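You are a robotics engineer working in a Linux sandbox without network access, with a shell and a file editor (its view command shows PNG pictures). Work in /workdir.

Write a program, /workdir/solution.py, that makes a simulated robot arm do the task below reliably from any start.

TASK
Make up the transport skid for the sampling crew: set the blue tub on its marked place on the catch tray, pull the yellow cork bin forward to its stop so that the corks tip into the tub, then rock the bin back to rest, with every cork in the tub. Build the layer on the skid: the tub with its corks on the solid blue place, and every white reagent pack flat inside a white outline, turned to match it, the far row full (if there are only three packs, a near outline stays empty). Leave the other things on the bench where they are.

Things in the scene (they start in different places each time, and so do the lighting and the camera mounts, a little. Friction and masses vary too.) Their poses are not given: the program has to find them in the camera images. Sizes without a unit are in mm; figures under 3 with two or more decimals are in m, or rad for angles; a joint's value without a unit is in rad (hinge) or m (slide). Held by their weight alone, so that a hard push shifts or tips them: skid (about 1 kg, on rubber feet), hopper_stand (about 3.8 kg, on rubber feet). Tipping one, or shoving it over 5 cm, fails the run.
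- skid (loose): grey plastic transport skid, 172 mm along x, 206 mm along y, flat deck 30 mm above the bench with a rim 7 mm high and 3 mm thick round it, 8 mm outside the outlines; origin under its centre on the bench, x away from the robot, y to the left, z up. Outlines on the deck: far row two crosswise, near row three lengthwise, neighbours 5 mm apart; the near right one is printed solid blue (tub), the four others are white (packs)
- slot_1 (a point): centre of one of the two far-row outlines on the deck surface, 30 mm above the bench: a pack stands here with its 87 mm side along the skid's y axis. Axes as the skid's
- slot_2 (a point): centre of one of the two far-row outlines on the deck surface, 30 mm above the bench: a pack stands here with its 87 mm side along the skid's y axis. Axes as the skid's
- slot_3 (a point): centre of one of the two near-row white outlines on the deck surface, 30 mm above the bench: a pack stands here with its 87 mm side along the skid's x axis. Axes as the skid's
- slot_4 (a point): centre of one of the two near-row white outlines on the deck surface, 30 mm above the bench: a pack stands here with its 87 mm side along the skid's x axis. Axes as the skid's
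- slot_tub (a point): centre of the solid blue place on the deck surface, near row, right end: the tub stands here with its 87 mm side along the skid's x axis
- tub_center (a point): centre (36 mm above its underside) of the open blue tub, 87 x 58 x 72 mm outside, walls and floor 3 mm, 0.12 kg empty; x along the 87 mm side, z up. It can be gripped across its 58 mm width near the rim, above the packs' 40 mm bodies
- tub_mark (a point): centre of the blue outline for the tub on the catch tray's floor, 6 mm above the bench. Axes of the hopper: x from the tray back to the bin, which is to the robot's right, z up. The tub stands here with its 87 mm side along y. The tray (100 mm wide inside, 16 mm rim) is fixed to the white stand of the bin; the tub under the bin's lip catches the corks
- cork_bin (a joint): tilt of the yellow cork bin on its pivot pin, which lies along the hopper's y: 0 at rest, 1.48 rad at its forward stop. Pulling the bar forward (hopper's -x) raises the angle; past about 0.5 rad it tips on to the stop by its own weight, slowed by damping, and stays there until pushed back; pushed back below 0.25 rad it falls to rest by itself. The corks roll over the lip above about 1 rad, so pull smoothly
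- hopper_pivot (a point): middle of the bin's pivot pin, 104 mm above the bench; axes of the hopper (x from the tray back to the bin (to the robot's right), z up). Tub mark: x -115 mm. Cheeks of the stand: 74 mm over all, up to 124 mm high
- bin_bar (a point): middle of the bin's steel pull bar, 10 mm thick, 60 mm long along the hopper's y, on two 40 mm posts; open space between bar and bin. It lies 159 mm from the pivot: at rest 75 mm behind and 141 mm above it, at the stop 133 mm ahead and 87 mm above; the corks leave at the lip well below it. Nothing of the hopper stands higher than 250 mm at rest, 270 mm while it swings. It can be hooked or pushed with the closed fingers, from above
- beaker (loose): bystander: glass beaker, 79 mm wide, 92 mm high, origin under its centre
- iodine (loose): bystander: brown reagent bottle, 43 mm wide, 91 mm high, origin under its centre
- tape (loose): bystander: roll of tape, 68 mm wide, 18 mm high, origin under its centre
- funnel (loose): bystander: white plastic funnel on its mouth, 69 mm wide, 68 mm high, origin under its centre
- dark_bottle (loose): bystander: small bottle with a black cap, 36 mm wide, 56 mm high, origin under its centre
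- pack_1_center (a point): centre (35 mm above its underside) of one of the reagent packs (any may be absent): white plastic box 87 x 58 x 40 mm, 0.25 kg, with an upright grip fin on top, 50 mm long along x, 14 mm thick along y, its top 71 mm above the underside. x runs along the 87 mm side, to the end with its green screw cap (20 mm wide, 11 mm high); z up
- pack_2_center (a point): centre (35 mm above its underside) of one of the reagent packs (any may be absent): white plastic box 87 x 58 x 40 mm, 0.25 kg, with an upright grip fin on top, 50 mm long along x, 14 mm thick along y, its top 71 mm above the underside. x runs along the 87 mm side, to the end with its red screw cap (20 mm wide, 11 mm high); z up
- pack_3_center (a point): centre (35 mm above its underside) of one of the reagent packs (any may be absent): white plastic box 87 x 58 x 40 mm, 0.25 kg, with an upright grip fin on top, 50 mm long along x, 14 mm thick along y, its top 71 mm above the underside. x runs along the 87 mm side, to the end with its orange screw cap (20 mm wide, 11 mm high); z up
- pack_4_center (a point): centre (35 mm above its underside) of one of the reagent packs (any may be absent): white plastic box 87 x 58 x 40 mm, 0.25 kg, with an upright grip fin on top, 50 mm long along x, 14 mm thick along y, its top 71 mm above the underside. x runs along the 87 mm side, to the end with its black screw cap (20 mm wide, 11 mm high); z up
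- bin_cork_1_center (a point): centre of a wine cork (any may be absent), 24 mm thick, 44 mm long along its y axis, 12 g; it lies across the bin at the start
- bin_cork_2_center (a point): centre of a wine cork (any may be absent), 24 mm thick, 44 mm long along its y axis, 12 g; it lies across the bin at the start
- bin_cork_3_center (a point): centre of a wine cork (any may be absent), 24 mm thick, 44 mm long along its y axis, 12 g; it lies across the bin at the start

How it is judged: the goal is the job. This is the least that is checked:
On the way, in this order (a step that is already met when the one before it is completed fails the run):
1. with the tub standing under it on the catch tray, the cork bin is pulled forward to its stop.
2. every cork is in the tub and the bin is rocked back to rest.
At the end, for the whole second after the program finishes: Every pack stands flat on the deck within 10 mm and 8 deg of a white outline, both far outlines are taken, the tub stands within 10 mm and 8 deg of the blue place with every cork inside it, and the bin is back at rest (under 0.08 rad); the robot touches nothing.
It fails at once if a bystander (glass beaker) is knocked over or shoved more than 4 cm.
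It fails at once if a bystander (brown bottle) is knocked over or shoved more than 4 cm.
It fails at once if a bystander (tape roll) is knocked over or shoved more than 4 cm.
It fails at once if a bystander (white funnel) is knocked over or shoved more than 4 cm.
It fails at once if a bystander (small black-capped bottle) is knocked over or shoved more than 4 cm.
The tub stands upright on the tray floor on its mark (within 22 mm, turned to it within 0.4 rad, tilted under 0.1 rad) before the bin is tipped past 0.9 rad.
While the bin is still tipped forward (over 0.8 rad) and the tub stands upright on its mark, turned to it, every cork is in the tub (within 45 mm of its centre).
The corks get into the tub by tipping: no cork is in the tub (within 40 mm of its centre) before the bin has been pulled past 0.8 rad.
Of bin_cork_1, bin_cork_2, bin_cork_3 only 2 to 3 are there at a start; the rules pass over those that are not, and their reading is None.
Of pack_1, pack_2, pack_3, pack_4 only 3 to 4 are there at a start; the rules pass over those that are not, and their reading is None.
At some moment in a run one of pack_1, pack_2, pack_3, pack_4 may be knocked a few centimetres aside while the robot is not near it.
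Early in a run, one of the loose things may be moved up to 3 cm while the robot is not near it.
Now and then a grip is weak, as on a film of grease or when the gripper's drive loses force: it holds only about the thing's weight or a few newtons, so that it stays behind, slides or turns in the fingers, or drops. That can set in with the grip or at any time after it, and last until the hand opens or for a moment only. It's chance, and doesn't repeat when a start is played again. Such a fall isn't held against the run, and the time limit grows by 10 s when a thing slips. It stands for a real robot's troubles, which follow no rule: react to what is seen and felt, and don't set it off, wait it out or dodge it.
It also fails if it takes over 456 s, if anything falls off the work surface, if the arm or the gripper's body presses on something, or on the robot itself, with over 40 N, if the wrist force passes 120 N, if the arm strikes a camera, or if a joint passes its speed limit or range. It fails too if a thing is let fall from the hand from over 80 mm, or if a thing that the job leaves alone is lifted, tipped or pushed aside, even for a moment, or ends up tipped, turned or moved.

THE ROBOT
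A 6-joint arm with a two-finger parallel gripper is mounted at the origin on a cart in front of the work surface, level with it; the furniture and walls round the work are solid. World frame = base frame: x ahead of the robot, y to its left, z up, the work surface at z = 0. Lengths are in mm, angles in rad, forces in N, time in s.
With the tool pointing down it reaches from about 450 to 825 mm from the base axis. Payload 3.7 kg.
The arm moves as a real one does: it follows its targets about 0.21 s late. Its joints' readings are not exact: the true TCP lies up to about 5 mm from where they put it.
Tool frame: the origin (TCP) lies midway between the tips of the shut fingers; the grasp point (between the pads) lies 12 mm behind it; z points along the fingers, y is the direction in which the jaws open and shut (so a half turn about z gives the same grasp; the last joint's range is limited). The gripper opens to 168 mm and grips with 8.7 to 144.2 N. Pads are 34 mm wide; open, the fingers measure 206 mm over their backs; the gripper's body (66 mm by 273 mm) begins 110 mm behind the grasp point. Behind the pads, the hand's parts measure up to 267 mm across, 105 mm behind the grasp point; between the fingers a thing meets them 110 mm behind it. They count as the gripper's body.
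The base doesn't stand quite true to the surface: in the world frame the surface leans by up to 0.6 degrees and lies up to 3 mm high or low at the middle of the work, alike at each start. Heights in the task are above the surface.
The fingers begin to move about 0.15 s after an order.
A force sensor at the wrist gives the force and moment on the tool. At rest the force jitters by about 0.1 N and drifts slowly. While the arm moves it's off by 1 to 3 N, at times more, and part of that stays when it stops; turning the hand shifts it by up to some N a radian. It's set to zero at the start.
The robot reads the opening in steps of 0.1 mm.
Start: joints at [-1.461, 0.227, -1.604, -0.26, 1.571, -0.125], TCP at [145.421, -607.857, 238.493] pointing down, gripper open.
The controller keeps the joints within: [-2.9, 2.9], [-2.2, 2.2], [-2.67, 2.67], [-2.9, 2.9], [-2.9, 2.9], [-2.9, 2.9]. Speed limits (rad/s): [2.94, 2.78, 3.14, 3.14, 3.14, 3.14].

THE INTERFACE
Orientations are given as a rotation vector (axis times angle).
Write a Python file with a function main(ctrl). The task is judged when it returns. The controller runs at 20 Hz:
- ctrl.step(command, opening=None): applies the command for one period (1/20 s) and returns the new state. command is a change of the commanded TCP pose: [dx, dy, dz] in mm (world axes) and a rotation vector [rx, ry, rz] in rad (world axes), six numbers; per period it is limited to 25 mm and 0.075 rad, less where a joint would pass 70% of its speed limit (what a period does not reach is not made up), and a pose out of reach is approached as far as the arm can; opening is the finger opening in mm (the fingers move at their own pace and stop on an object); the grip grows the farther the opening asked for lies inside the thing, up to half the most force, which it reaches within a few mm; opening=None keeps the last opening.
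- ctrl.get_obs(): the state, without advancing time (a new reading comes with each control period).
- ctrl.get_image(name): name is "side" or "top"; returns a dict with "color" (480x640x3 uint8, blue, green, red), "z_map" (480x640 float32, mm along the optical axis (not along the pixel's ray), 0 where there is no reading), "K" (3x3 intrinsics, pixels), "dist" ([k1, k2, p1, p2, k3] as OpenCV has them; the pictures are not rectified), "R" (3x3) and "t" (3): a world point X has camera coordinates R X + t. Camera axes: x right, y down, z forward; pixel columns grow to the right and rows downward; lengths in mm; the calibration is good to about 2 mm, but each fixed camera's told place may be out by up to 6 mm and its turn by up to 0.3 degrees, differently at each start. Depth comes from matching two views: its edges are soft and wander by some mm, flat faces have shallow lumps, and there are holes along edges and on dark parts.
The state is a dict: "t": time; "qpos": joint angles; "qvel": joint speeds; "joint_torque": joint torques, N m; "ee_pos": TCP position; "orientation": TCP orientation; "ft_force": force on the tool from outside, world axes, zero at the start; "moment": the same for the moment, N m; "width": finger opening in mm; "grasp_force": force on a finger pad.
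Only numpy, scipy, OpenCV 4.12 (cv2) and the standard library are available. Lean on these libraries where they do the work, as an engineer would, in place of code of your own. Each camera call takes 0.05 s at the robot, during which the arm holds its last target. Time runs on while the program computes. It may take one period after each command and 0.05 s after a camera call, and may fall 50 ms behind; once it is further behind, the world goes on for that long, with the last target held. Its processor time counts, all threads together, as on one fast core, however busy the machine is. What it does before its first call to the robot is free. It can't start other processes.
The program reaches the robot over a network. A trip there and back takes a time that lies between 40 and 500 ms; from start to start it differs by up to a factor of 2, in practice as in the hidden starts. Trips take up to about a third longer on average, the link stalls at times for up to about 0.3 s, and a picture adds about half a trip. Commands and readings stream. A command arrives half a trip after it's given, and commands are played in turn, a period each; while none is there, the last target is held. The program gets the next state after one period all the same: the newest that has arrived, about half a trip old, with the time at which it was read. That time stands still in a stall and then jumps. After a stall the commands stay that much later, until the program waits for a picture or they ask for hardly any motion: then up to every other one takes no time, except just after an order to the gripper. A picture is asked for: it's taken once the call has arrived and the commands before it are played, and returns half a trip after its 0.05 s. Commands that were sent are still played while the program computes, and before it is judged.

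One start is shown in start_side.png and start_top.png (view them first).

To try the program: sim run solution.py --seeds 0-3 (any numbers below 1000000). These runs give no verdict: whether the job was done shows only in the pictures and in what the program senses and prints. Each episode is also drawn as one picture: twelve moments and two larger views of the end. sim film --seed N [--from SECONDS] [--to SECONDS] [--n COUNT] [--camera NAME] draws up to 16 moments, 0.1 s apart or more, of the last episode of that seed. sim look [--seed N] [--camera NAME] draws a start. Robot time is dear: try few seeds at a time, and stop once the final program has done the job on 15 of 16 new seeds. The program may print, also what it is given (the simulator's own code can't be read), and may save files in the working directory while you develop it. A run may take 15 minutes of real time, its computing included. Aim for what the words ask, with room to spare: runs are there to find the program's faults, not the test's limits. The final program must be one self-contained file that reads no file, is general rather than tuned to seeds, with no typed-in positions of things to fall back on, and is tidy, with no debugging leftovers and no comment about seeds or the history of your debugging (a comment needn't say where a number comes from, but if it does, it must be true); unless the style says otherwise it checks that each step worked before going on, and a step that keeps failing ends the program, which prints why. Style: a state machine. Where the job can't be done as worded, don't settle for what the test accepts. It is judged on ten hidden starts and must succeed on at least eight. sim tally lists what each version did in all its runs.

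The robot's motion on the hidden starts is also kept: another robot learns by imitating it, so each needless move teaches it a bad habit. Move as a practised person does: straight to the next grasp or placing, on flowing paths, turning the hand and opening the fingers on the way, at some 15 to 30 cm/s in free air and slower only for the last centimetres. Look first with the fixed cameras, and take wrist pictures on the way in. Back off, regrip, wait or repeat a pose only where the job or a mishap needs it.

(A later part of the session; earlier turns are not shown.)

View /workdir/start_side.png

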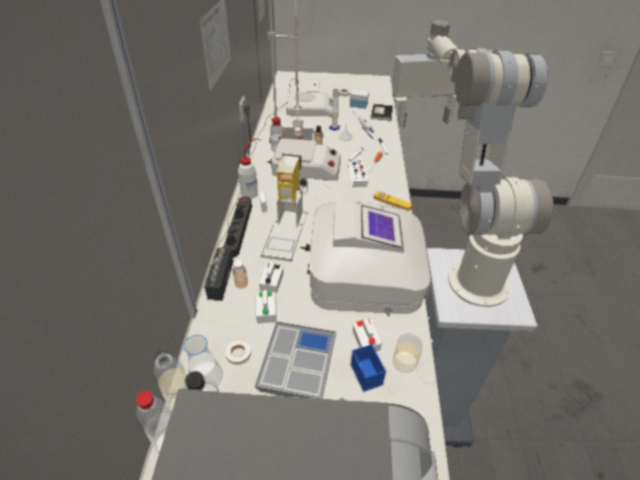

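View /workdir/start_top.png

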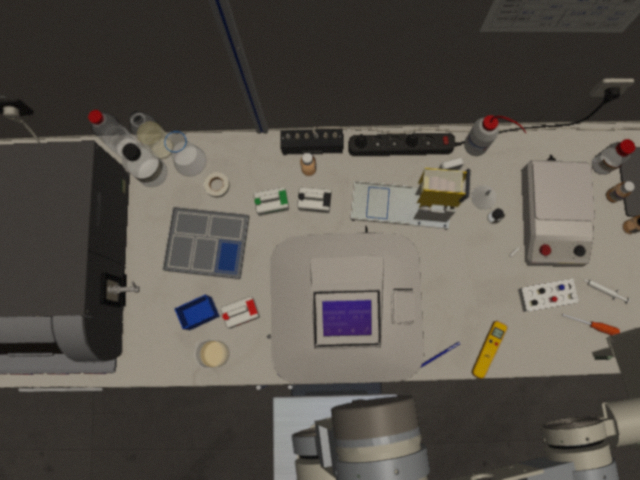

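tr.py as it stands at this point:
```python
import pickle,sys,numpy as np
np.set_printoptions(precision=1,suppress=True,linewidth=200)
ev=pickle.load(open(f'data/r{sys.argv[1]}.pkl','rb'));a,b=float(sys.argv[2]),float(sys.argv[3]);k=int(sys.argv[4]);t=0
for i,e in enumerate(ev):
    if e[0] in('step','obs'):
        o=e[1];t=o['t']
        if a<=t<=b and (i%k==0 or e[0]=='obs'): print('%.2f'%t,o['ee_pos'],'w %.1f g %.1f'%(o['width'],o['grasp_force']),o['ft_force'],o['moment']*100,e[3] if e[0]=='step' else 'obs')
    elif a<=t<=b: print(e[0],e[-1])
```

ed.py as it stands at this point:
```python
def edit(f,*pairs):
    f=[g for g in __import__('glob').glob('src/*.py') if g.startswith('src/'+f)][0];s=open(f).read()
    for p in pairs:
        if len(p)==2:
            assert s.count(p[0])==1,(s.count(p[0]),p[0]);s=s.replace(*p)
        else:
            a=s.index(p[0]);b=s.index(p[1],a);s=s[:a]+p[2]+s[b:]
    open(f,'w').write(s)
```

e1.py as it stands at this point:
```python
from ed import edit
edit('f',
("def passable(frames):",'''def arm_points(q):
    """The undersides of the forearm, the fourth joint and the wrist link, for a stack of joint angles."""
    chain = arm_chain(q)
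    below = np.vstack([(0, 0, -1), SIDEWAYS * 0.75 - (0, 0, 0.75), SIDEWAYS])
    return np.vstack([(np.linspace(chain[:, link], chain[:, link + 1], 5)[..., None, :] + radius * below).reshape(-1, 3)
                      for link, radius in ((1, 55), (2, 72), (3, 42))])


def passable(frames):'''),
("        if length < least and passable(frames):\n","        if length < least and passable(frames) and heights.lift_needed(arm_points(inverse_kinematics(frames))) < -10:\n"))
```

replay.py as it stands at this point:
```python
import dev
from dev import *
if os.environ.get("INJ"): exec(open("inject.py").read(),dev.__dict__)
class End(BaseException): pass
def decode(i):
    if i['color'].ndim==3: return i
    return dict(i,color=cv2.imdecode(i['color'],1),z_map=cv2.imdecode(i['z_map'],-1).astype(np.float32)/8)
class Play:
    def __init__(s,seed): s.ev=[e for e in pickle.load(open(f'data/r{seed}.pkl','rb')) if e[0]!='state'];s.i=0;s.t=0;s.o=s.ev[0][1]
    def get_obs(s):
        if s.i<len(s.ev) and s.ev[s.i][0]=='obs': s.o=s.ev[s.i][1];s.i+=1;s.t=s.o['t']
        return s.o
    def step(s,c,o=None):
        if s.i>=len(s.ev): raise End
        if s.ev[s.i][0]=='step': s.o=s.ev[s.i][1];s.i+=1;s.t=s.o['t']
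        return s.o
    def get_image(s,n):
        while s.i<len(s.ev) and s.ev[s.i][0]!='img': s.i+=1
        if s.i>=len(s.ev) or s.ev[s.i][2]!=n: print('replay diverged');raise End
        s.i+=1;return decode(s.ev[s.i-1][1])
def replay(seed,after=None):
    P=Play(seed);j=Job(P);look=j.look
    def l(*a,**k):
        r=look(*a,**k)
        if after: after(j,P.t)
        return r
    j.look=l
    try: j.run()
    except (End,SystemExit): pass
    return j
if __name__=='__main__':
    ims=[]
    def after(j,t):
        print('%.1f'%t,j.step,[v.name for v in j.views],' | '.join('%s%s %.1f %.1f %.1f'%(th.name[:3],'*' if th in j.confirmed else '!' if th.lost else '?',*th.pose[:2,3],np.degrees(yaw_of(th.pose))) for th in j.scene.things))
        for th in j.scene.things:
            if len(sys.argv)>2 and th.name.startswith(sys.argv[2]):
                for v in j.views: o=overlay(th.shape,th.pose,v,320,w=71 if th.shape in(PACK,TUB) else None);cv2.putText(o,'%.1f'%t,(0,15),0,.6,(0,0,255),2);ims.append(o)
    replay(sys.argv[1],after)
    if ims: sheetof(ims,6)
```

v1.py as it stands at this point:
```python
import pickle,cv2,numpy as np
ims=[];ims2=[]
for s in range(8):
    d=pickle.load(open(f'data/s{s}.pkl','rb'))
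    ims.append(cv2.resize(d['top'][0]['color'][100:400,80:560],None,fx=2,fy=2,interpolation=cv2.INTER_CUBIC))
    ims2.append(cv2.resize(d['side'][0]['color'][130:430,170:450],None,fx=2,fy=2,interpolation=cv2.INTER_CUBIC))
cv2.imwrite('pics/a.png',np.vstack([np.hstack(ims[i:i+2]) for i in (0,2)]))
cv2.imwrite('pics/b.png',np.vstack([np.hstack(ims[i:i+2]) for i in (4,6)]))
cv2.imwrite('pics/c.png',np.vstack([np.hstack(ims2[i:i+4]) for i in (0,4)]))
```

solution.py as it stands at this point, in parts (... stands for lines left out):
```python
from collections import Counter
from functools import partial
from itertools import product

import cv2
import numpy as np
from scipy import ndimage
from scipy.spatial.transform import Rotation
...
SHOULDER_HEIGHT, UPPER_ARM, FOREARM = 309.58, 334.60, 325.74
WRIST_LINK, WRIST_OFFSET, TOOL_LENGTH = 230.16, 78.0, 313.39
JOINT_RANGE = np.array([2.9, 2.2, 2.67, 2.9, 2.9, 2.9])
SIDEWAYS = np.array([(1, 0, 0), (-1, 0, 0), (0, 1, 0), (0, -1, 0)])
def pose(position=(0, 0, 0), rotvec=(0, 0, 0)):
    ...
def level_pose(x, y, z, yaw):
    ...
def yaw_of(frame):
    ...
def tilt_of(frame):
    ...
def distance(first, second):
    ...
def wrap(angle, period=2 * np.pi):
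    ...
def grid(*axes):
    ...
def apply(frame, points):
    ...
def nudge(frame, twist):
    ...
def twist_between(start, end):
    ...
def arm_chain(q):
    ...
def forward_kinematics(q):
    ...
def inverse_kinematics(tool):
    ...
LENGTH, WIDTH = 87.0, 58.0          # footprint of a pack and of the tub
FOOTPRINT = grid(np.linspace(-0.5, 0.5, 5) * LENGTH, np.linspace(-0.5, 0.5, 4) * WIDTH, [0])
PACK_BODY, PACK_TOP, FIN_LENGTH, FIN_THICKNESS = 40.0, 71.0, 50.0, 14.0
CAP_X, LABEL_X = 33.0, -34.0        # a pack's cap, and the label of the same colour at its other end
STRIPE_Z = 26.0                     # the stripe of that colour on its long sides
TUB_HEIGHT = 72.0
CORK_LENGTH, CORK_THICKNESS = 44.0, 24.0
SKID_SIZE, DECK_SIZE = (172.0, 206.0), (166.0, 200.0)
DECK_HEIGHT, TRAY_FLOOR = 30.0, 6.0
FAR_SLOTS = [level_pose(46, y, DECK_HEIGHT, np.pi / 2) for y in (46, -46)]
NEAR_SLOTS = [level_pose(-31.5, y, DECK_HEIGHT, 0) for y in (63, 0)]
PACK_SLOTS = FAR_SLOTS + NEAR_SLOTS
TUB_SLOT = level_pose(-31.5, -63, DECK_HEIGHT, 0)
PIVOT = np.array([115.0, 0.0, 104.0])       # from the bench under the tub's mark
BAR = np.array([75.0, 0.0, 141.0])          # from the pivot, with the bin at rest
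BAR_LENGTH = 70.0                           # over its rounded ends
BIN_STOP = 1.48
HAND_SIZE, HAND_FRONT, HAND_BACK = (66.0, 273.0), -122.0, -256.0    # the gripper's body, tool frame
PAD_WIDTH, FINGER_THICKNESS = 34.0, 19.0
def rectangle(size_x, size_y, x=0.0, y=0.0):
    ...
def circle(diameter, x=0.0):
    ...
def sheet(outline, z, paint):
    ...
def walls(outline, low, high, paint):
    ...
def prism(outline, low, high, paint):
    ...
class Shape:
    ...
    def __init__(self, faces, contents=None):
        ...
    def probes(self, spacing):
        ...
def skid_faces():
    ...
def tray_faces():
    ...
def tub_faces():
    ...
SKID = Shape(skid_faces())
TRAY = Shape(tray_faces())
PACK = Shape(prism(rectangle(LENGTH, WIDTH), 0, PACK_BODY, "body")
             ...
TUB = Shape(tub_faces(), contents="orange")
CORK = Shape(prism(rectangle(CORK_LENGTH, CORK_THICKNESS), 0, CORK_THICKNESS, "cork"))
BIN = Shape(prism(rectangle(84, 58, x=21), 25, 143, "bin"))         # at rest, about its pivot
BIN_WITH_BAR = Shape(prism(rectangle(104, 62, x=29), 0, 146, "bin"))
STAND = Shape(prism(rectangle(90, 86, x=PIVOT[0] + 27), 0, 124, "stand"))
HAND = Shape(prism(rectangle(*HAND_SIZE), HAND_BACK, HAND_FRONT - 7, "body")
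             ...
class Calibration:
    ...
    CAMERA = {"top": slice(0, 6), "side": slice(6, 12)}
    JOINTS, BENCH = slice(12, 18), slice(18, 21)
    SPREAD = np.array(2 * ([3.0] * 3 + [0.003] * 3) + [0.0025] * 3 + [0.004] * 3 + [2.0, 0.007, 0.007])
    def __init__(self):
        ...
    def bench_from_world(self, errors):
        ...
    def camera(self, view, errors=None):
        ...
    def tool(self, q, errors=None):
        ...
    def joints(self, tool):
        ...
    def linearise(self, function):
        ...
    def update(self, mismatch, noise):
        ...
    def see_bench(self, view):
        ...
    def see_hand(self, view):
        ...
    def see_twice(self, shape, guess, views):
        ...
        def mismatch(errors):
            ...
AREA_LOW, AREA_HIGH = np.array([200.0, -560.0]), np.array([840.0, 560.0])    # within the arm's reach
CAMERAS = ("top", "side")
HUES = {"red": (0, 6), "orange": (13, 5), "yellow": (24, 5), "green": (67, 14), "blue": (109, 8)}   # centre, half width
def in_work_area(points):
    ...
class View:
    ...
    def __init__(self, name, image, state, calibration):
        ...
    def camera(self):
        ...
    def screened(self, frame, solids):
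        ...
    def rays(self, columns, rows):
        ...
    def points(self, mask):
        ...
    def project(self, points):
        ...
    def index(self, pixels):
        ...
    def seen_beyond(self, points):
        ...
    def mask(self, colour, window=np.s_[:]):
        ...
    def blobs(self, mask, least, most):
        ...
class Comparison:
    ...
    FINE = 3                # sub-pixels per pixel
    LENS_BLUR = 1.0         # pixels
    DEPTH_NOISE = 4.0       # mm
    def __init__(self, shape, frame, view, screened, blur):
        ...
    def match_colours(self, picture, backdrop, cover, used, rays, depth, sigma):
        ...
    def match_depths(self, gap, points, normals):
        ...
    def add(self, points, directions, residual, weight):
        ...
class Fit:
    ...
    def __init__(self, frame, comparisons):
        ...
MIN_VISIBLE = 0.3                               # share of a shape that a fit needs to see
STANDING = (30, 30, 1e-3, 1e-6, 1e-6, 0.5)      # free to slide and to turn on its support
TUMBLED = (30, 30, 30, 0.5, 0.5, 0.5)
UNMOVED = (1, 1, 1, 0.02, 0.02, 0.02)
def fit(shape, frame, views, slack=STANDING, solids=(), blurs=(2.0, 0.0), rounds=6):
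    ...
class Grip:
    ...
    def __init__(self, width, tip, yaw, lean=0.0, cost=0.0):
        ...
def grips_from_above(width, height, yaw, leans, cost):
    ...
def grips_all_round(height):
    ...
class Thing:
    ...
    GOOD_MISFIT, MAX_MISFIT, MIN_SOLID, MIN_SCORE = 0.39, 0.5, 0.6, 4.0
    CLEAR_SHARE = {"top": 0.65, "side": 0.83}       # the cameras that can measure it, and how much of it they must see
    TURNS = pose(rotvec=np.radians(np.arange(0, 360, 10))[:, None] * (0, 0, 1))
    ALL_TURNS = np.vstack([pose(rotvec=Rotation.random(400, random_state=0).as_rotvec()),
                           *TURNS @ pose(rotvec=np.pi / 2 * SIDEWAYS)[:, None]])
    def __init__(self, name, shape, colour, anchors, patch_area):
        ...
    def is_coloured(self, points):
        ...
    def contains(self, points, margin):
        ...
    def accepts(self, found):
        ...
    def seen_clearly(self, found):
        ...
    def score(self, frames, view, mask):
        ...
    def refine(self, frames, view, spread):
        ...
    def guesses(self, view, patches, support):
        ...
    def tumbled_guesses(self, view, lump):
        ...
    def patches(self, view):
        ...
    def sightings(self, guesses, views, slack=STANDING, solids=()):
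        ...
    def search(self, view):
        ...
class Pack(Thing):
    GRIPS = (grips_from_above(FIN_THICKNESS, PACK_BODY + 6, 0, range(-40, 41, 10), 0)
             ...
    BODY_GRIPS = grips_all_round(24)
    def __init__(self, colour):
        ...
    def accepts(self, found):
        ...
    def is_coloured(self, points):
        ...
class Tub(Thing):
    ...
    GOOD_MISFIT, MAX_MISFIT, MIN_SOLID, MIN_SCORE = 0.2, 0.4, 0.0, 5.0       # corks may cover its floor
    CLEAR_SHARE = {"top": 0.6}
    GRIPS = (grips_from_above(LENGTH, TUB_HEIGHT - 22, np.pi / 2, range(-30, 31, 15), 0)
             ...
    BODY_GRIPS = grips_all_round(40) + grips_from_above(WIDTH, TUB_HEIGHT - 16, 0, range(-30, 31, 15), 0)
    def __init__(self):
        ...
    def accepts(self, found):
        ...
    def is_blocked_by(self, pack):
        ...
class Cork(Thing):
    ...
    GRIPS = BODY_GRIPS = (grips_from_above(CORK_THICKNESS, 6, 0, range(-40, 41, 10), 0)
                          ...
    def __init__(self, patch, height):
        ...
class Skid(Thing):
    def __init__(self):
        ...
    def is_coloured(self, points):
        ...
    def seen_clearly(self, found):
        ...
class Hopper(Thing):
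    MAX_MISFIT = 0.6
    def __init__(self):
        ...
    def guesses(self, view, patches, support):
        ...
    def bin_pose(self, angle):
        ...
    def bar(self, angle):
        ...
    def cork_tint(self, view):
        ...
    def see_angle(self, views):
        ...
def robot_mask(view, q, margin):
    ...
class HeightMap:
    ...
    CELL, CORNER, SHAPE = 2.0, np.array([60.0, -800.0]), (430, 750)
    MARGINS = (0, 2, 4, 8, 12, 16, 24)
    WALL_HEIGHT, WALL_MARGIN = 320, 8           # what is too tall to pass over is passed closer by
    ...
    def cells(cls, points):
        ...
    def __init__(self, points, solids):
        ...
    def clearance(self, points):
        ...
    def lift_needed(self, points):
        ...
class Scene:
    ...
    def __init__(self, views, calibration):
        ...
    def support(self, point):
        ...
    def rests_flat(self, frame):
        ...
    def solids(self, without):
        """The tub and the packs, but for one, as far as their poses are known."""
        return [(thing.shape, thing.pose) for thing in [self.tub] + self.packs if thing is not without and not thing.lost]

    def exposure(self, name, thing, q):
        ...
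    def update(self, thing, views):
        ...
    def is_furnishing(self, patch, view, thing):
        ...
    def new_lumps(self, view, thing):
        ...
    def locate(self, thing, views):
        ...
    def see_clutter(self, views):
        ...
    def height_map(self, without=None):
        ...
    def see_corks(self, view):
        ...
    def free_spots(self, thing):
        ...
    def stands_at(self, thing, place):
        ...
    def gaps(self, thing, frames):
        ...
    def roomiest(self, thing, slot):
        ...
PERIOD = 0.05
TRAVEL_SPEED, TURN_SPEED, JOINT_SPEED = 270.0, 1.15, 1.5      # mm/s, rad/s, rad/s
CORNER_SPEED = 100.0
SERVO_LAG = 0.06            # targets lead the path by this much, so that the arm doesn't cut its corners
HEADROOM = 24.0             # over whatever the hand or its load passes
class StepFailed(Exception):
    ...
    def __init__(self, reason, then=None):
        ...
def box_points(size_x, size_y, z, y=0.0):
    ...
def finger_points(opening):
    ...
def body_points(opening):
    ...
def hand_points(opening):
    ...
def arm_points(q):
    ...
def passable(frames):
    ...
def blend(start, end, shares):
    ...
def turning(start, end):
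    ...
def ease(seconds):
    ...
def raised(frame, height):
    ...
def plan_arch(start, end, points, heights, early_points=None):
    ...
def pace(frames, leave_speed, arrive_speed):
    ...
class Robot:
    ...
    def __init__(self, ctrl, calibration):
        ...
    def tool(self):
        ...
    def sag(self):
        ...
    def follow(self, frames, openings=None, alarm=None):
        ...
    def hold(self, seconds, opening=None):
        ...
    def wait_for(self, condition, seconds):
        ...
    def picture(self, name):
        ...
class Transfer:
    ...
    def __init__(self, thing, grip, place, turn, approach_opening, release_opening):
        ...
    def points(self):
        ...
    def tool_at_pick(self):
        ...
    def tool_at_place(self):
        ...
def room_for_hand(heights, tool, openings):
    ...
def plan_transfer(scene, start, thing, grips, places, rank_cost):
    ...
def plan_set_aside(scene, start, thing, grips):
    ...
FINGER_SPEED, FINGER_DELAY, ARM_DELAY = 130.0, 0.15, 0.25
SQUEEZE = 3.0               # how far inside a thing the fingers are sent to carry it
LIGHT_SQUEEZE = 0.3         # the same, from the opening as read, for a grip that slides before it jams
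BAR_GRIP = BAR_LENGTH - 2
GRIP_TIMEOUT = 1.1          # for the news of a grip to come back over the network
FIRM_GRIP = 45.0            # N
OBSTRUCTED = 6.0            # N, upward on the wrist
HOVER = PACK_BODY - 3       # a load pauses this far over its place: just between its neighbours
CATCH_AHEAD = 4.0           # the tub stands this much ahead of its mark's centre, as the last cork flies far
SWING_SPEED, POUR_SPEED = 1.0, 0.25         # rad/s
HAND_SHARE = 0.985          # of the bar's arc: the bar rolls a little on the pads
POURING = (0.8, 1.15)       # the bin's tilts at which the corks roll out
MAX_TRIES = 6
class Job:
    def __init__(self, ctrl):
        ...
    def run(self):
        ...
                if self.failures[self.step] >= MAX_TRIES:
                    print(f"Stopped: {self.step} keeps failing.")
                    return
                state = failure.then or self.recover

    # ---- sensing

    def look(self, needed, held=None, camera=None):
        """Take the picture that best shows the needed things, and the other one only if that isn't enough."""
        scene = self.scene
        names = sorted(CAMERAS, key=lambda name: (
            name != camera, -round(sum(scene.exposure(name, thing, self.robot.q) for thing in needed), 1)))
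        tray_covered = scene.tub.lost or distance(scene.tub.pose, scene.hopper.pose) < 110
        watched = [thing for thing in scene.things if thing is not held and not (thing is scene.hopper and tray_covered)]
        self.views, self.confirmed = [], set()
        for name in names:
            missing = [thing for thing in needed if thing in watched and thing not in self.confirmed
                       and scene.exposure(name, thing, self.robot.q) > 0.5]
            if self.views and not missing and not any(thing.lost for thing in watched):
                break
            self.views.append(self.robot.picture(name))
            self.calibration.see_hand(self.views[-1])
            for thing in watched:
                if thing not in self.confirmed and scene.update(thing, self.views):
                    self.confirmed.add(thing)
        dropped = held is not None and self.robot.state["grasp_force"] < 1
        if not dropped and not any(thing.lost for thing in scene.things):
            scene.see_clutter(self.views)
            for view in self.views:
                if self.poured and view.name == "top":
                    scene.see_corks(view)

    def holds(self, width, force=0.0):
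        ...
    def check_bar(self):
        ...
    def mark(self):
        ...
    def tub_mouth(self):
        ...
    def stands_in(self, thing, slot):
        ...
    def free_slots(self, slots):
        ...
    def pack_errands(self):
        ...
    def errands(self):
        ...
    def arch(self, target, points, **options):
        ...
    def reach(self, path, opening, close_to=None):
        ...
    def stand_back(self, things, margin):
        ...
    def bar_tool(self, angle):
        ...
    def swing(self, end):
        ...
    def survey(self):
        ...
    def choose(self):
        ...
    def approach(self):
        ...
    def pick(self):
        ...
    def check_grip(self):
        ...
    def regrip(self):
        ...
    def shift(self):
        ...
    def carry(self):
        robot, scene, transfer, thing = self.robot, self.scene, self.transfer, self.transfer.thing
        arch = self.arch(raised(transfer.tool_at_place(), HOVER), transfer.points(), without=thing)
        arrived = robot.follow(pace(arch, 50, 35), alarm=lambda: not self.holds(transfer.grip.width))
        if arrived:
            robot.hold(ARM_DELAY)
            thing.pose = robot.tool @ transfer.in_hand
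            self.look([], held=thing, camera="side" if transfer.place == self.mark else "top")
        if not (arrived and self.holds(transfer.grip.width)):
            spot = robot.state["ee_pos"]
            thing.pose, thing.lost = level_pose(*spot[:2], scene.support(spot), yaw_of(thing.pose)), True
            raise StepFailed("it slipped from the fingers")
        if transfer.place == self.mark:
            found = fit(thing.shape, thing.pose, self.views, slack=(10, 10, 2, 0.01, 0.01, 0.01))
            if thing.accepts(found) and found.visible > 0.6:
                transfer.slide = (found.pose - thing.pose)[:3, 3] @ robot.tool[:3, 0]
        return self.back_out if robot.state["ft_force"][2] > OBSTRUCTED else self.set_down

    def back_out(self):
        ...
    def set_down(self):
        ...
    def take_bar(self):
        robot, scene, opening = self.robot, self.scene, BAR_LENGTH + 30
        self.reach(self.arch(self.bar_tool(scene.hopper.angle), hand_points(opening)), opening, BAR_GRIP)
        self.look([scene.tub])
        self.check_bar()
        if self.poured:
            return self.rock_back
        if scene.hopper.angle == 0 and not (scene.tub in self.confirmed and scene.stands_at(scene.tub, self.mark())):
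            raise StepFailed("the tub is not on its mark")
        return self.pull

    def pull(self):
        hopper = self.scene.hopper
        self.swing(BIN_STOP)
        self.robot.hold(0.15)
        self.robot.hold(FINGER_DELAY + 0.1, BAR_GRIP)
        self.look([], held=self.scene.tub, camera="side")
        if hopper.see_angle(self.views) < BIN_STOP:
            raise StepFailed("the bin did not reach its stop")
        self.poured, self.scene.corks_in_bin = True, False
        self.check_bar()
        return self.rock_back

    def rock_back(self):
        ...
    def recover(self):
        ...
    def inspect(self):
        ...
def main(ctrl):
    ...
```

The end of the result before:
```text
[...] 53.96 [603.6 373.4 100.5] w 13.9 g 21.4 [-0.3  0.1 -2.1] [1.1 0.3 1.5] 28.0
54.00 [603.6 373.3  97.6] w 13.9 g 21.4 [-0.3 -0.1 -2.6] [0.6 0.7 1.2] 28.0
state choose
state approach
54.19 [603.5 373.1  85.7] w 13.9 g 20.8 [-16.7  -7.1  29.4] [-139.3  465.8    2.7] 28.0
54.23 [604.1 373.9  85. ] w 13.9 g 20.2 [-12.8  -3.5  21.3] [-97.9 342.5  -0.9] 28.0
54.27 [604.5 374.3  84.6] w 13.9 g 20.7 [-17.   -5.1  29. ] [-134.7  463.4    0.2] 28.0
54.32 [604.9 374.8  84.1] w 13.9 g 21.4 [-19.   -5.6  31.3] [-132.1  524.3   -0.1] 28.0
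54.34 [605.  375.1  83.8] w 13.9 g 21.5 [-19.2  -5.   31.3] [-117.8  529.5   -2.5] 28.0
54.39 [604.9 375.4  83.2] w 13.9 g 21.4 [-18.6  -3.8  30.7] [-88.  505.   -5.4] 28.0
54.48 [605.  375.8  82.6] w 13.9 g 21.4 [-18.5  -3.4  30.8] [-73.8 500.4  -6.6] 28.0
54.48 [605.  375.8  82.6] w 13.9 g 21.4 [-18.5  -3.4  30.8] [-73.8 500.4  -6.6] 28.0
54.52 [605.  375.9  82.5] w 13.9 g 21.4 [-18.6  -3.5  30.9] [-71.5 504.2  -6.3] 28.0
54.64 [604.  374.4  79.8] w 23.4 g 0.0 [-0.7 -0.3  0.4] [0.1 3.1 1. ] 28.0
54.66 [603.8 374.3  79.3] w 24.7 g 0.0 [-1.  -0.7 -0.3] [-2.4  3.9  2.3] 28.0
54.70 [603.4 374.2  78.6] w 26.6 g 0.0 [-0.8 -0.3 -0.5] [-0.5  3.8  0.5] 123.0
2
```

```bash
cd /workdir && python3 tr.py 97 50.3 53.2 1 | cut -c1-92; sed -i 's/^    def after(j,t):$/    def after(j,t):/' replay.py; INJ=1 python3 replay.py 97 bla | cut -c1-220 | sed -n 9,13p
```

```text
50.31 [366.1 231.8  63.5] w 13.7 g 72.0 [-0.6 -0.1 -2.9] [ 0.3 -1.5  1.5] 11.0
50.36 [366.4 231.9  69.2] w 13.7 g 72.0 [-0.8  0.1 -3.6] [0.3 0.9 0.9] 11.0
50.43 [367.  232.1  78.5] w 13.7 g 72.0 [-1.1  0.  -1.9] [-0.8  2.4  1.7] 11.0
50.47 [367.3 232.3  82.6] w 13.7 g 72.0 [-1.1 -0.2 -2.4] [-0.9  4.1  0.8] 11.0
50.52 [368.  232.6  88.7] w 13.7 g 72.0 [-0.9  0.  -1.9] [-2.3  3.7  1.1] 11.0
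50.54 [368.4 232.8  91.6] w 13.7 g 72.0 [-0.4  0.2 -1.6] [-3.   3.8  1.5] 11.0
50.57 [368.8 233.   94.2] w 13.7 g 72.0 [-0.5  0.4 -1. ] [-2.5  7.2  1.2] 11.0
50.62 [369.9 233.6  99.2] w 13.7 g 72.0 [-1.4 -0.5 -2.8] [-6.5 12.   1.4] 11.0
50.73 [375.5 236.9 110.6] w 13.7 g 72.0 [-1.6 -1.1 -3.5] [-11.9  19.3   1.4] 11.0
50.78 [379.9 239.5 115.8] w 13.7 g 72.0 [-1.8 -1.9 -3.2] [-11.7  21.8   1.3] 11.0
50.83 [384.6 242.2 120.5] w 13.7 g 72.0 [-2.4 -2.1 -2.5] [-12.   19.7   1.3] 11.0
50.88 [391.3 246.2 126.3] w 13.7 g 72.0 [-2.6 -2.2 -2.7] [-10.2  18.5   1.4] 11.0
50.93 [400.4 251.6 133.1] w 13.7 g 72.0 [-1.4 -2.  -2.6] [-8.7 15.2  2.2] 11.0
50.98 [407.6 255.9 137.7] w 13.7 g 72.0 [-1.6 -1.4 -3.4] [-7.4 14.   0.8] 11.0
51.02 [417.  261.5 143. ] w 13.7 g 72.0 [-0.6 -2.2 -3.1] [-5.6 10.1  2. ] 11.0
51.08 [428.6 268.4 148.3] w 13.7 g 72.0 [ 0.  -0.6 -3.4] [-3.5  9.8  1.2] 11.0
51.13 [439.  274.6 152. ] w 13.7 g 72.0 [-1.3 -0.8 -2.2] [-3.7  8.4  1.7] 11.0
51.17 [448.  280.  154.3] w 13.7 g 72.0 [-1.2 -2.  -1.6] [-3.7  6.7  1.4] 11.0
51.23 [458.8 286.5 156.2] w 13.7 g 72.0 [-1.9 -1.  -2.1] [-1.5  5.9  1.4] 11.0
51.25 [464.3 289.8 156.9] w 13.7 g 72.0 [-1.8 -0.2 -2.8] [-1.5  5.3  1.1] 11.0
51.30 [475.5 296.5 157.6] w 13.7 g 72.0 [-0.1  0.4 -3.7] [-1.   4.3  2.1] 11.0
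51.37 [490.5 305.5 158. ] w 13.7 g 72.0 [-0.5  0.1 -3.3] [-1.5  3.5  1.7] 11.0
51.42 [501.8 312.3 158.1] w 13.7 g 72.0 [-0.3  0.5 -4.2] [-0.8  2.6  1.3] 11.0
51.47 [513.3 319.2 158.1] w 13.7 g 72.0 [-1.9  0.3 -2.6] [0.5 2.6 1.1] 11.0
51.53 [528.7 328.4 158.1] w 13.7 g 72.3 [-1.9 -0.1 -3.9] [-10.1   4.8   1.6] 11.0
51.58 [540.1 335.3 158.1] w 13.9 g 22.3 [-1.4 -1.2 -2. ] [ 1.5 -2.5  0.8] 11.0
51.63 [551.3 342.  158. ] w 13.9 g 18.8 [-1.1  0.1 -1.5] [ 4.6 -7.   1.4] 11.0
51.67 [560.1 347.2 157.6] w 13.7 g 72.1 [-0.2 -0.3 -2.2] [ 3.2 -7.3  0.6] 11.0
51.73 [570.  353.2 156.8] w 13.7 g 72.1 [ 0.3  0.4 -3.2] [ 10.4 -15.8   0.9] 11.0
51.79 [581.3 360.  154.8] w 13.7 g 72.1 [ 1.   0.2 -2.1] [ 13.3 -21.1   0.4] 11.0
51.83 [587.  363.4 153. ] w 13.7 g 72.1 [ 1.1  0.5 -2.2] [ 14.3 -23.1   0.4] 11.0
51.88 [592.4 366.7 150.3] w 13.7 g 72.1 [ 0.5  0.8 -2. ] [ 13.6 -21.1   0.4] 11.0
51.93 [596.1 369.  146.9] w 13.7 g 72.1 [ 0.3  0.4 -1.8] [ 13.2 -18.3   1.2] 11.0
51.98 [598.5 370.5 143.1] w 13.7 g 72.1 [ 0.1  0.2 -2.1] [  8.8 -11.3   1.1] 11.0
52.02 [600.  371.4 139.9] w 13.7 g 72.1 [-0.   0.1 -1.5] [ 7.1 -9.8  2. ] 11.0
52.08 [601.2 372.1 136.3] w 13.7 g 72.1 [-0.6 -0.1 -4.4] [1.5 3.4 0.8] 11.0
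52.13 [602.6 372.8 132.8] w 13.7 g 72.1 [-0.6  0.1 -3. ] [ 3.  -5.2  0.6] 11.0
52.17 [603.1 373.1 130.8] w 13.7 g 72.1 [-0.8  0.4 -3.4] [ 3.1 -5.   1.1] 11.0
52.20 [603.4 373.3 128.7] w 13.7 g 72.1 [-0.9  0.3 -3.5] [ 3.1 -3.1  1.4] 11.0
img top
52.94 [603.8 373.4 115.2] w 13.7 g 72.1 [-0.7 -0.4 -3. ] [0.6 2.4 1.7] obs
state set_down
52.98 [603.8 373.4 115.1] w 13.7 g 72.1 [-0.8 -0.4 -3.2] [0.1 2.  1.2] 13.424
53.04 [603.8 373.4 115.1] w 13.7 g 72.1 [-1.  -0.4 -3.1] [-0.9  1.1  0.7] 13.424
53.09 [603.8 373.4 115. ] w 13.7 g 72.1 [-0.8 -0.2 -3.1] [0.8 0.5 1. ] 13.424
53.12 [603.8 373.4 115. ] w 13.7 g 72.1 [-0.9 -0.2 -2.9] [1.5 2.4 0.9] 13.424
53.17 [603.8 373.4 115. ] w 13.7 g 72.1 [-0.8 -0.4 -3.1] [0.1 1.9 1.3] 13.424
39.5 tipping the bin ['side'] ski* 552.6 334.7 -5.7 | hop? 650.2 -104.6 -93.7 | tub? 650.4 -100.6 -3.3 | gre* 367.0 350.6 90.1 | red* 519.4 305.1 8.4 | bla* 366.9 234.4 110.3
42.8 tipping the bin ['top'] ski* 552.7 334.9 -5.6 | hop? 650.2 -104.6 -93.7 | tub* 650.2 -100.6 -3.1 | gre* 366.8 350.1 90.6 | red* 519.6 303.5 8.7 | bla* 367.2 233.7 111.9
47.5 taking the black pack to the skid ['side'] ski* 552.6 334.9 -5.7 | hop? 650.2 -104.6 -93.7 | tub* 650.2 -100.6 -3.1 | gre* 367.0 351.0 90.1 | red* 519.8 304.6 8.2 | bla* 367.2 233.7 111.9
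52.9 taking the black pack to the skid ['top'] ski? 552.6 334.9 -5.7 | hop? 650.2 -104.6 -93.7 | tub* 650.2 -100.9 -3.0 | gre? 367.0 351.0 90.1 | red? 519.8 304.6 8.2 | bla? 603.0 376.1 84.3
56.6 taking the red pack to the skid ['side'] ski* 552.6 334.9 -5.7 | hop? 650.2 -104.6 -93.7 | tub? 650.2 -100.9 -3.0 | gre* 367.2 350.8 90.1 | red* 519.8 304.6 8.2 | bla* 603.2 375.8 85.5
```

```bash
cd /workdir && cat > t32.py <<'E'
from replay import *
import io,contextlib
rng=np.random.default_rng(0);res=[]
for seed in sys.argv[1:]:
    def after(j,t):
        sc=j.scene;th=sc.skid
        if t>45: raise SystemExit
        true=th.pose.copy();v=j.views[:1];e=sc.exposure(v[0].name,th,v[0].q);r0=[]
        for k in range(6):
            a=rng.uniform(0,6.3);r=rng.uniform(8,30)
            th.pose=nudge(true,np.array([r*np.cos(a),r*np.sin(a),0,0,0,rng.normal()*.06]))
            ok=sc.update(th,v);r0.append(('%.0f' if ok else '(%.0f)')%(distance(th.pose,true)+80*abs(wrap(yaw_of(th.pose)-yaw_of(true)))));th.pose=true
        res.append('%s %.0f %s e%.2f n%d %s'%(seed,t,v[0].name,e,sum(p.pose[2,3]>8 for p in sc.packs),' '.join(r0)))
    with contextlib.redirect_stdout(io.StringIO()): j=replay(seed,after)
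print('\n'.join(res))
E
python3 t32.py 4 5 9 10
```

```text
4 4 top e1.00 n0 0 0 0 0 0 0
4 11 side e0.99 n0 0 0 0 0 0 0
4 16 top e1.00 n0 0 0 0 0 0 0
4 20 side e0.99 n0 0 0 0 0 0 0
4 24 top e1.00 n0 0 0 0 0 0 0
4 27 side e0.99 n0 0 0 0 0 0 0
4 32 top e0.26 n1 (11) (26) (16) (21) (21) (31)
4 36 side e0.99 n1 0 0 0 0 0 0
4 41 top e0.26 n2 (28) (12) (23) (29) (10) (21)
4 45 side e0.99 n2 1 1 0 1 0 1
5 5 top e1.00 n0 0 0 0 0 0 0
5 13 top e0.29 n1 (15) (28) (12) (12) (28) (29)
5 22 side e0.99 n1 0 0 0 0 0 0
5 26 top e1.00 n1 0 0 0 0 0 0
5 30 side e0.99 n1 0 0 0 0 0 0
5 33 top e1.00 n1 0 0 0 0 0 0
5 36 side e0.99 n1 0 0 0 0 0 0
5 40 top e0.91 n1 0 0 0 0 0 0
9 4 top e1.00 n0 0 0 0 0 0 0
9 11 top e0.20 n1 (22) (30) (23) (35) (30) (15)
9 15 side e1.00 n1 0 0 0 0 0 0
9 20 top e0.37 n2 (30) (23) (27) (33) (26) (18)
9 30 side e1.00 n2 0 0 0 0 0 0
9 34 top e1.00 n2 0 0 1 0 0 0
9 39 side e1.00 n2 0 0 0 0 0 0
9 42 top e1.00 n2 1 0 0 0 0 0
9 43 side e1.00 n2 0 0 0 0 0 0
10 6 side e0.94 n0 0 0 0 0 0 0
10 12 top e0.28 n1 (23) (30) (19) (15) (12) (31)
10 14 side e0.66 n1 1 (33) 1 1 (28) 1
10 22 side e0.95 n1 0 0 0 0 0 1
10 27 top e1.00 n1 0 0 0 0 0 0
10 32 side e0.95 n1 0 1 0 0 0 0
10 35 top e1.00 n1 0 0 0 0 0 0
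10 40 side e0.74 n1 1 (18) (26) (17) 1 1
```

```bash
cd /workdir && cat > e1.py <<'E'
from ed import edit
edit('a',("from collections import Counter\n",'''"""Make up the transport skid: catch the corks in the tub, then build the layer of packs and tub.

The things are found by fitting their known shapes to the pictures of the two fixed cameras. The same
fit, made on the gripper's body, keeps the cameras and the arm calibrated to each other. The hand moves
in low arches over a height map of the bench. The job itself is a state machine (class Job):

    survey -> choose -> approach -> choose
                     -> pick -> check_grip -> carry or shift -> set_down -> choose
                     -> take_bar -> pull -> rock_back -> choose
                     -> inspect -> done

A step that fails leads to regrip, back_out or recover; one that keeps failing ends the program.
"""

from collections import Counter
'''))
edit('g',
("def look(self, needed, held=None, camera=None):","def look(self, needed, skip=None, camera=None):"),
("        watched = [thing for thing in scene.things if thing is not held and not (thing is scene.hopper and tray_covered)]",
 "        watched = [thing for thing in scene.things if thing not in (skip, scene.hopper if tray_covered else None)]"),
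("dropped = held is not None","dropped = skip is not None"),
("held=thing","skip=thing"),("held=self.scene.tub","skip=self.scene.tub"))
edit('e',("        return [(thing.shape, thing.pose) for thing in [self.tub] + self.packs if thing is not without and not thing.lost]",
"        return [(thing.shape, thing.pose) for thing in [self.tub] + self.packs\n                if thing is not without and not thing.lost]"))
E
python3 e1.py; python3 - <<'E'
import glob
for f in sorted(glob.glob('/workdir/src/*.py')):
    s=open(f).read().rstrip('\n')+('\n' if 'g_job' in f else '\n\n\n');open(f,'w').write(s)
E
cat src/*.py > solution.py; awk 'length>120{print NR": "$0}' solution.py; grep -n -i "dbg\|seed\|debug" solution.py; python3 -m pyflakes solution.py 2>&1 | head; python3 - <<'E'
import re,collections
s=open('/workdir/solution.py').read();c=collections.Counter(re.findall(r'[A-Za-z_]\w*',s))
print([n for n in set(re.findall(r'def (\w+)',s))|set(re.findall(r'\b[A-Z_]{3,}\b',s))|set(re.findall(r'self\.(\w+)',s)) if c[n]<2])
E
sed -n '/^class Scene/,/def see_clutter/p' solution.py; sed -n '/^FINGER_SPEED/,/def holds/p' solution.py
```

```text
solution.py:1666:9: local variable 'robot' is assigned to but never used
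['INTER_LINEAR', 'MORPH_TOPHAT', 'YZX', 'MORPH_CLOSE', 'INTER_AREA', 'ZYZ', 'main', 'INTER_NEAREST']
class Scene:
    """Keeps the poses of the things and a cloud of everything else up to date from the pictures."""

    def __init__(self, views, calibration):
        self.first_views = {view.name: view for view in views}
        top, side = views
        self.skid, self.hopper, self.tub = Skid(), Hopper(), Tub()
        for view in views:
            calibration.see_bench(view)
        for thing in (self.skid, self.hopper):
            if thing.search(top):
                calibration.see_twice(thing.shape, thing.pose, views)
        for view in views:
            calibration.see_hand(view)
        self.tub.search(top)
        self.packs = [pack for pack in map(Pack, ("green", "red", "orange", "black"))
                      if pack.search(top) or pack.search(side)]
        self.things = [self.skid, self.hopper, self.tub] + self.packs
        self.clutter = np.empty((0, 3))
        self.corks_in_bin, self.stray_corks = True, []
        self.complete = len(self.packs) >= 3 and all(thing.pose is not None for thing in self.things)
        if self.complete:
            self.first_poses = {thing: thing.pose for thing in self.things}
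            for thing in self.things:
                self.update(thing, [top])
            self.see_clutter(views)

    def support(self, point):
        """The height of what a thing at this point stands on."""
        for thing, height in ((self.skid, DECK_HEIGHT), (self.hopper, TRAY_FLOOR)):
            if thing.contains([(*point[:2], height)], 1)[0]:
                return height
        return 0.0

    def rests_flat(self, frame):
        """Whether a pack or the tub could stand level at this pose, clear of the skid's and the tray's edges."""
        footprint = apply(frame, FOOTPRINT) * (1, 1, 0) + (0, 0, 10)
        return all(base.contains(footprint, 1).all() or not base.contains(footprint, -3).any()
                   for base in (self.skid, self.hopper))

    def solids(self, without):
        """The tub and the packs, but for one, as far as their poses are known."""
        return [(thing.shape, thing.pose) for thing in [self.tub] + self.packs
                if thing is not without and not thing.lost]

    def exposure(self, name, thing, q):
        """The share of a thing that the robot and the tall furnishings leave open to a camera."""
        view, points = self.first_views[name], apply(thing.pose, thing.probes)
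        covered = robot_mask(view, q, 0)[view.index(view.project(points)[0])]
        return 1 - np.mean(covered | (view.seen_beyond(points) < -110))

    def update(self, thing, views):
        """Refit a thing where it was last seen, and search for it if it plainly isn't there. True if it was seen."""
        exposures = {view.name: self.exposure(view.name, thing, view.q) for view in views}
        open_views = [view for view in views if exposures[view.name] > 0.5]
        if open_views:
            found = fit(thing.shape, thing.pose, open_views, STANDING if tilt_of(thing.pose) < 1e-3 else UNMOVED,
                        self.solids(thing), blurs=(1.5, 0.0))
            moved = np.linalg.norm(twist_between(thing.pose, found.pose) * (1, 1, 1, 25, 25, 25)) > 6
            if thing in (self.skid, self.hopper):
                if thing.accepts(found) and thing.seen_clearly(found):
                    thing.pose = found.pose
                return thing.accepts(found) or (found.visible > 0.6 and thing.search(found.view))
            if thing.accepts(found) and not moved and not thing.lost:
                if thing.seen_clearly(found):
                    thing.pose = found.pose
                    if found.misfit > thing.GOOD_MISFIT + 0.06:
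                        self.locate(thing, views)
                return True
            thing.lost |= thing.accepts(found) or found.visible > 0.7 or exposures.get("top", 0) > 0.95
        return thing.lost and self.locate(thing, views)

    def is_furnishing(self, patch, view, thing):
        """Whether a patch of the thing's colour has been there, on something else, from the start."""
        first = self.first_views[view.name]
        same = first.mask(thing.colour)[first.index(first.project(patch)[0])] & ~(np.abs(first.seen_beyond(patch)) > 15)
        return same.mean() > 0.6 and np.linalg.norm(patch.mean(axis=0) - self.first_poses[thing][:3, 3]) > LENGTH

    def new_lumps(self, view, thing):
        """The points of whatever stands where there was nothing at the start, and may be the thing."""
        first = self.first_views[view.name]
        fresh = view.depth < first.depth - 15
        points = view.points(np.ones_like(fresh)).reshape(*fresh.shape, 3)
        fresh |= (np.linalg.norm(points - self.first_poses[thing][:3, 3], axis=2) < LENGTH + 10) & (points[..., 2] > 15)
        fresh &= ~robot_mask(view, view.q, 10) & ~view.screened(thing.pose, ())
        for other in [self.tub] + self.packs:
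            if other is not thing and not other.lost:
                fresh[fresh] = ~other.contains(points[fresh], 4)
        return view.blobs(cv2.morphologyEx(fresh.astype(np.uint8), cv2.MORPH_OPEN, np.ones((5, 5))), 250, 2500)

    def locate(self, thing, views):
        """Find a pack or the tub that has moved. Unless it plainly stands level, that takes a clear view from above."""
        solids = self.solids(thing)
        patches = {view: [patch for patch in thing.patches(view) if not self.is_furnishing(patch, view, thing)]
                   for view in views}
        guesses = [guess for view in views for guess in thing.guesses(view, patches[view], self.support)]
        if tilt_of(thing.pose) < 1e-3:
            guesses.append(thing.pose)
        level = [found for found in thing.sightings(guesses, views, STANDING, solids) if self.rests_flat(found.pose)]
        fits = [found for found in level if found.misfit < thing.GOOD_MISFIT and found.visible > 0.55]
        top = next((view for view in views if view.name == "top"), None)
        if top and not fits:
            guesses += [guess for lump in self.new_lumps(top, thing) for guess in thing.tumbled_guesses(top, lump)]
            fits = [found for found in level + list(thing.sightings(guesses, views, TUMBLED, solids))
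                    if found.view.name == "top" and thing.seen_clearly(found)]
        fits = [found for found in fits if all(distance(found.pose, other) > 25 for _, other in solids)]
        if fits:
            thing.pose, thing.lost = min(fits, key=lambda found: found.misfit + 0.04 * (found not in level)).pose, False
        return bool(fits)

    def see_clutter(self, views):
FINGER_SPEED, FINGER_DELAY, ARM_DELAY = 130.0, 0.15, 0.25
SQUEEZE = 3.0               # how far inside a thing the fingers are sent to carry it
LIGHT_SQUEEZE = 0.3         # the same, from the opening as read, for a grip that slides before it jams
BAR_GRIP = BAR_LENGTH - 2
GRIP_TIMEOUT = 1.1          # for the news of a grip to come back over the network
FIRM_GRIP = 45.0            # N
OBSTRUCTED = 6.0            # N, upward on the wrist
HOVER = PACK_BODY - 3       # a load pauses this far over its place: just between its neighbours
CATCH_AHEAD = 4.0           # the tub stands this much ahead of its mark's centre, as the last cork flies far
SWING_SPEED, POUR_SPEED = 1.0, 0.25         # rad/s
HAND_SHARE = 0.985          # of the bar's arc: the bar rolls a little on the pads
POURING = (0.8, 1.15)       # the bin's tilts at which the corks roll out
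MAX_TRIES = 6


class Job:
    def __init__(self, ctrl):
        self.calibration = Calibration()
        self.robot = Robot(ctrl, self.calibration)
        self.scene = self.transfer = None
        self.views, self.confirmed = [], set()      # the latest look's pictures, and the things seen in them
        self.step, self.doubtful = "finding the things", []
        self.failures, self.picks = Counter(), Counter()
        self.approached = None                      # the thing just looked at from close by
        self.poured = self.looked_in_vain = False

    def run(self):
        state = self.survey
        while state:
            try:
                state = state()
            except StepFailed as failure:
                print(f"Trouble with {self.step}: {failure}.")
                self.failures[self.step] += 1
                if self.failures[self.step] >= MAX_TRIES:
                    print(f"Stopped: {self.step} keeps failing.")
                    return
                state = failure.then or self.recover

    # ---- sensing

    def look(self, needed, skip=None, camera=None):
        """Take the picture that best shows the needed things, and the other one only if that isn't enough."""
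        scene = self.scene
        names = sorted(CAMERAS, key=lambda name: (
            name != camera, -round(sum(scene.exposure(name, thing, self.robot.q) for thing in needed), 1)))
        tray_covered = scene.tub.lost or distance(scene.tub.pose, scene.hopper.pose) < 110
        watched = [thing for thing in scene.things if thing not in (skip, scene.hopper if tray_covered else None)]
        self.views, self.confirmed = [], set()
        for name in names:
            missing = [thing for thing in needed if thing in watched and thing not in self.confirmed
                       and scene.exposure(name, thing, self.robot.q) > 0.5]
            if self.views and not missing and not any(thing.lost for thing in watched):
                break
            self.views.append(self.robot.picture(name))
            self.calibration.see_hand(self.views[-1])
            for thing in watched:
                if thing not in self.confirmed and scene.update(thing, self.views):
                    self.confirmed.add(thing)
        dropped = skip is not None and self.robot.state["grasp_force"] < 1
        if not dropped and not any(thing.lost for thing in scene.things):
            scene.see_clutter(self.views)
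            for view in self.views:
                if self.poured and view.name == "top":
                    scene.see_corks(view)

    def holds(self, width, force=0.0):
```

```bash
cd /workdir && python3 - <<'E'
from ed import edit
edit('g',("        robot, scene, opening = self.robot, self.scene, BAR_LENGTH + 30","        scene, opening = self.scene, BAR_LENGTH + 30"))
E
cat src/*.py > solution.py; python3 -m pyflakes solution.py; md5sum solution.py; sim run solution.py --seeds 100-103 2>&1 | tee final.txt
cat > ends.py <<'E'
import cv2,sys,glob,os,numpy as np
ims=[]
for s in sys.argv[1:]:
    im=cv2.imread(max(glob.glob(f'pics/film_*_{s}.png'),key=os.path.getmtime))
    top=cv2.resize(im[790:1030,110:470],None,fx=2.5,fy=2.5,interpolation=cv2.INTER_CUBIC);cv2.putText(top,s,(5,30),0,1,(0,0,255),2);ims.append(top)
cv2.imwrite('pics/a.png',np.vstack([np.hstack(ims[i:i+2]) for i in range(0,len(ims),2)]))
E
python3 ends.py 100 101 102 103
```

View /workdir/pics/a.png

```text
a99690937eb91e8a29068867030f482b  solution.py
seed 100: ran (62.87 s, 1.46 s of it while the program computed)
  peaks (forces smoothed over 0.04 s; joint_speed as a share of its limit): {'wrist_N': 13.94, 'joint_speed': 0.44}
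  printed:
    The skid is made up.
seed 101: ran (65.98 s, 1.61 s of it while the program computed)
  peaks (forces smoothed over 0.04 s; joint_speed as a share of its limit): {'wrist_N': 14.8, 'joint_speed': 0.42}
  printed:
    The skid is made up.
seed 102: ran (77.8 s, 1.7 s of it while the program computed)
  peaks (forces smoothed over 0.04 s; joint_speed as a share of its limit): {'wrist_N': 16.16, 'joint_speed': 0.46}
  printed:
    The skid is made up.
seed 103: ran (63.21 s, 1.67 s of it while the program computed)
  peaks (forces smoothed over 0.04 s; joint_speed as a share of its limit): {'wrist_N': 13.98, 'joint_speed': 0.37}
  printed:
    The skid is made up.
seed 100 drawn, picture: /workdir/pics/film_40_100.png
seed 101 drawn, picture: /workdir/pics/film_40_101.png
seed 102 drawn, picture: /workdir/pics/film_40_102.png
seed 103 drawn, picture: /workdir/pics/film_40_103.png
4 run
```

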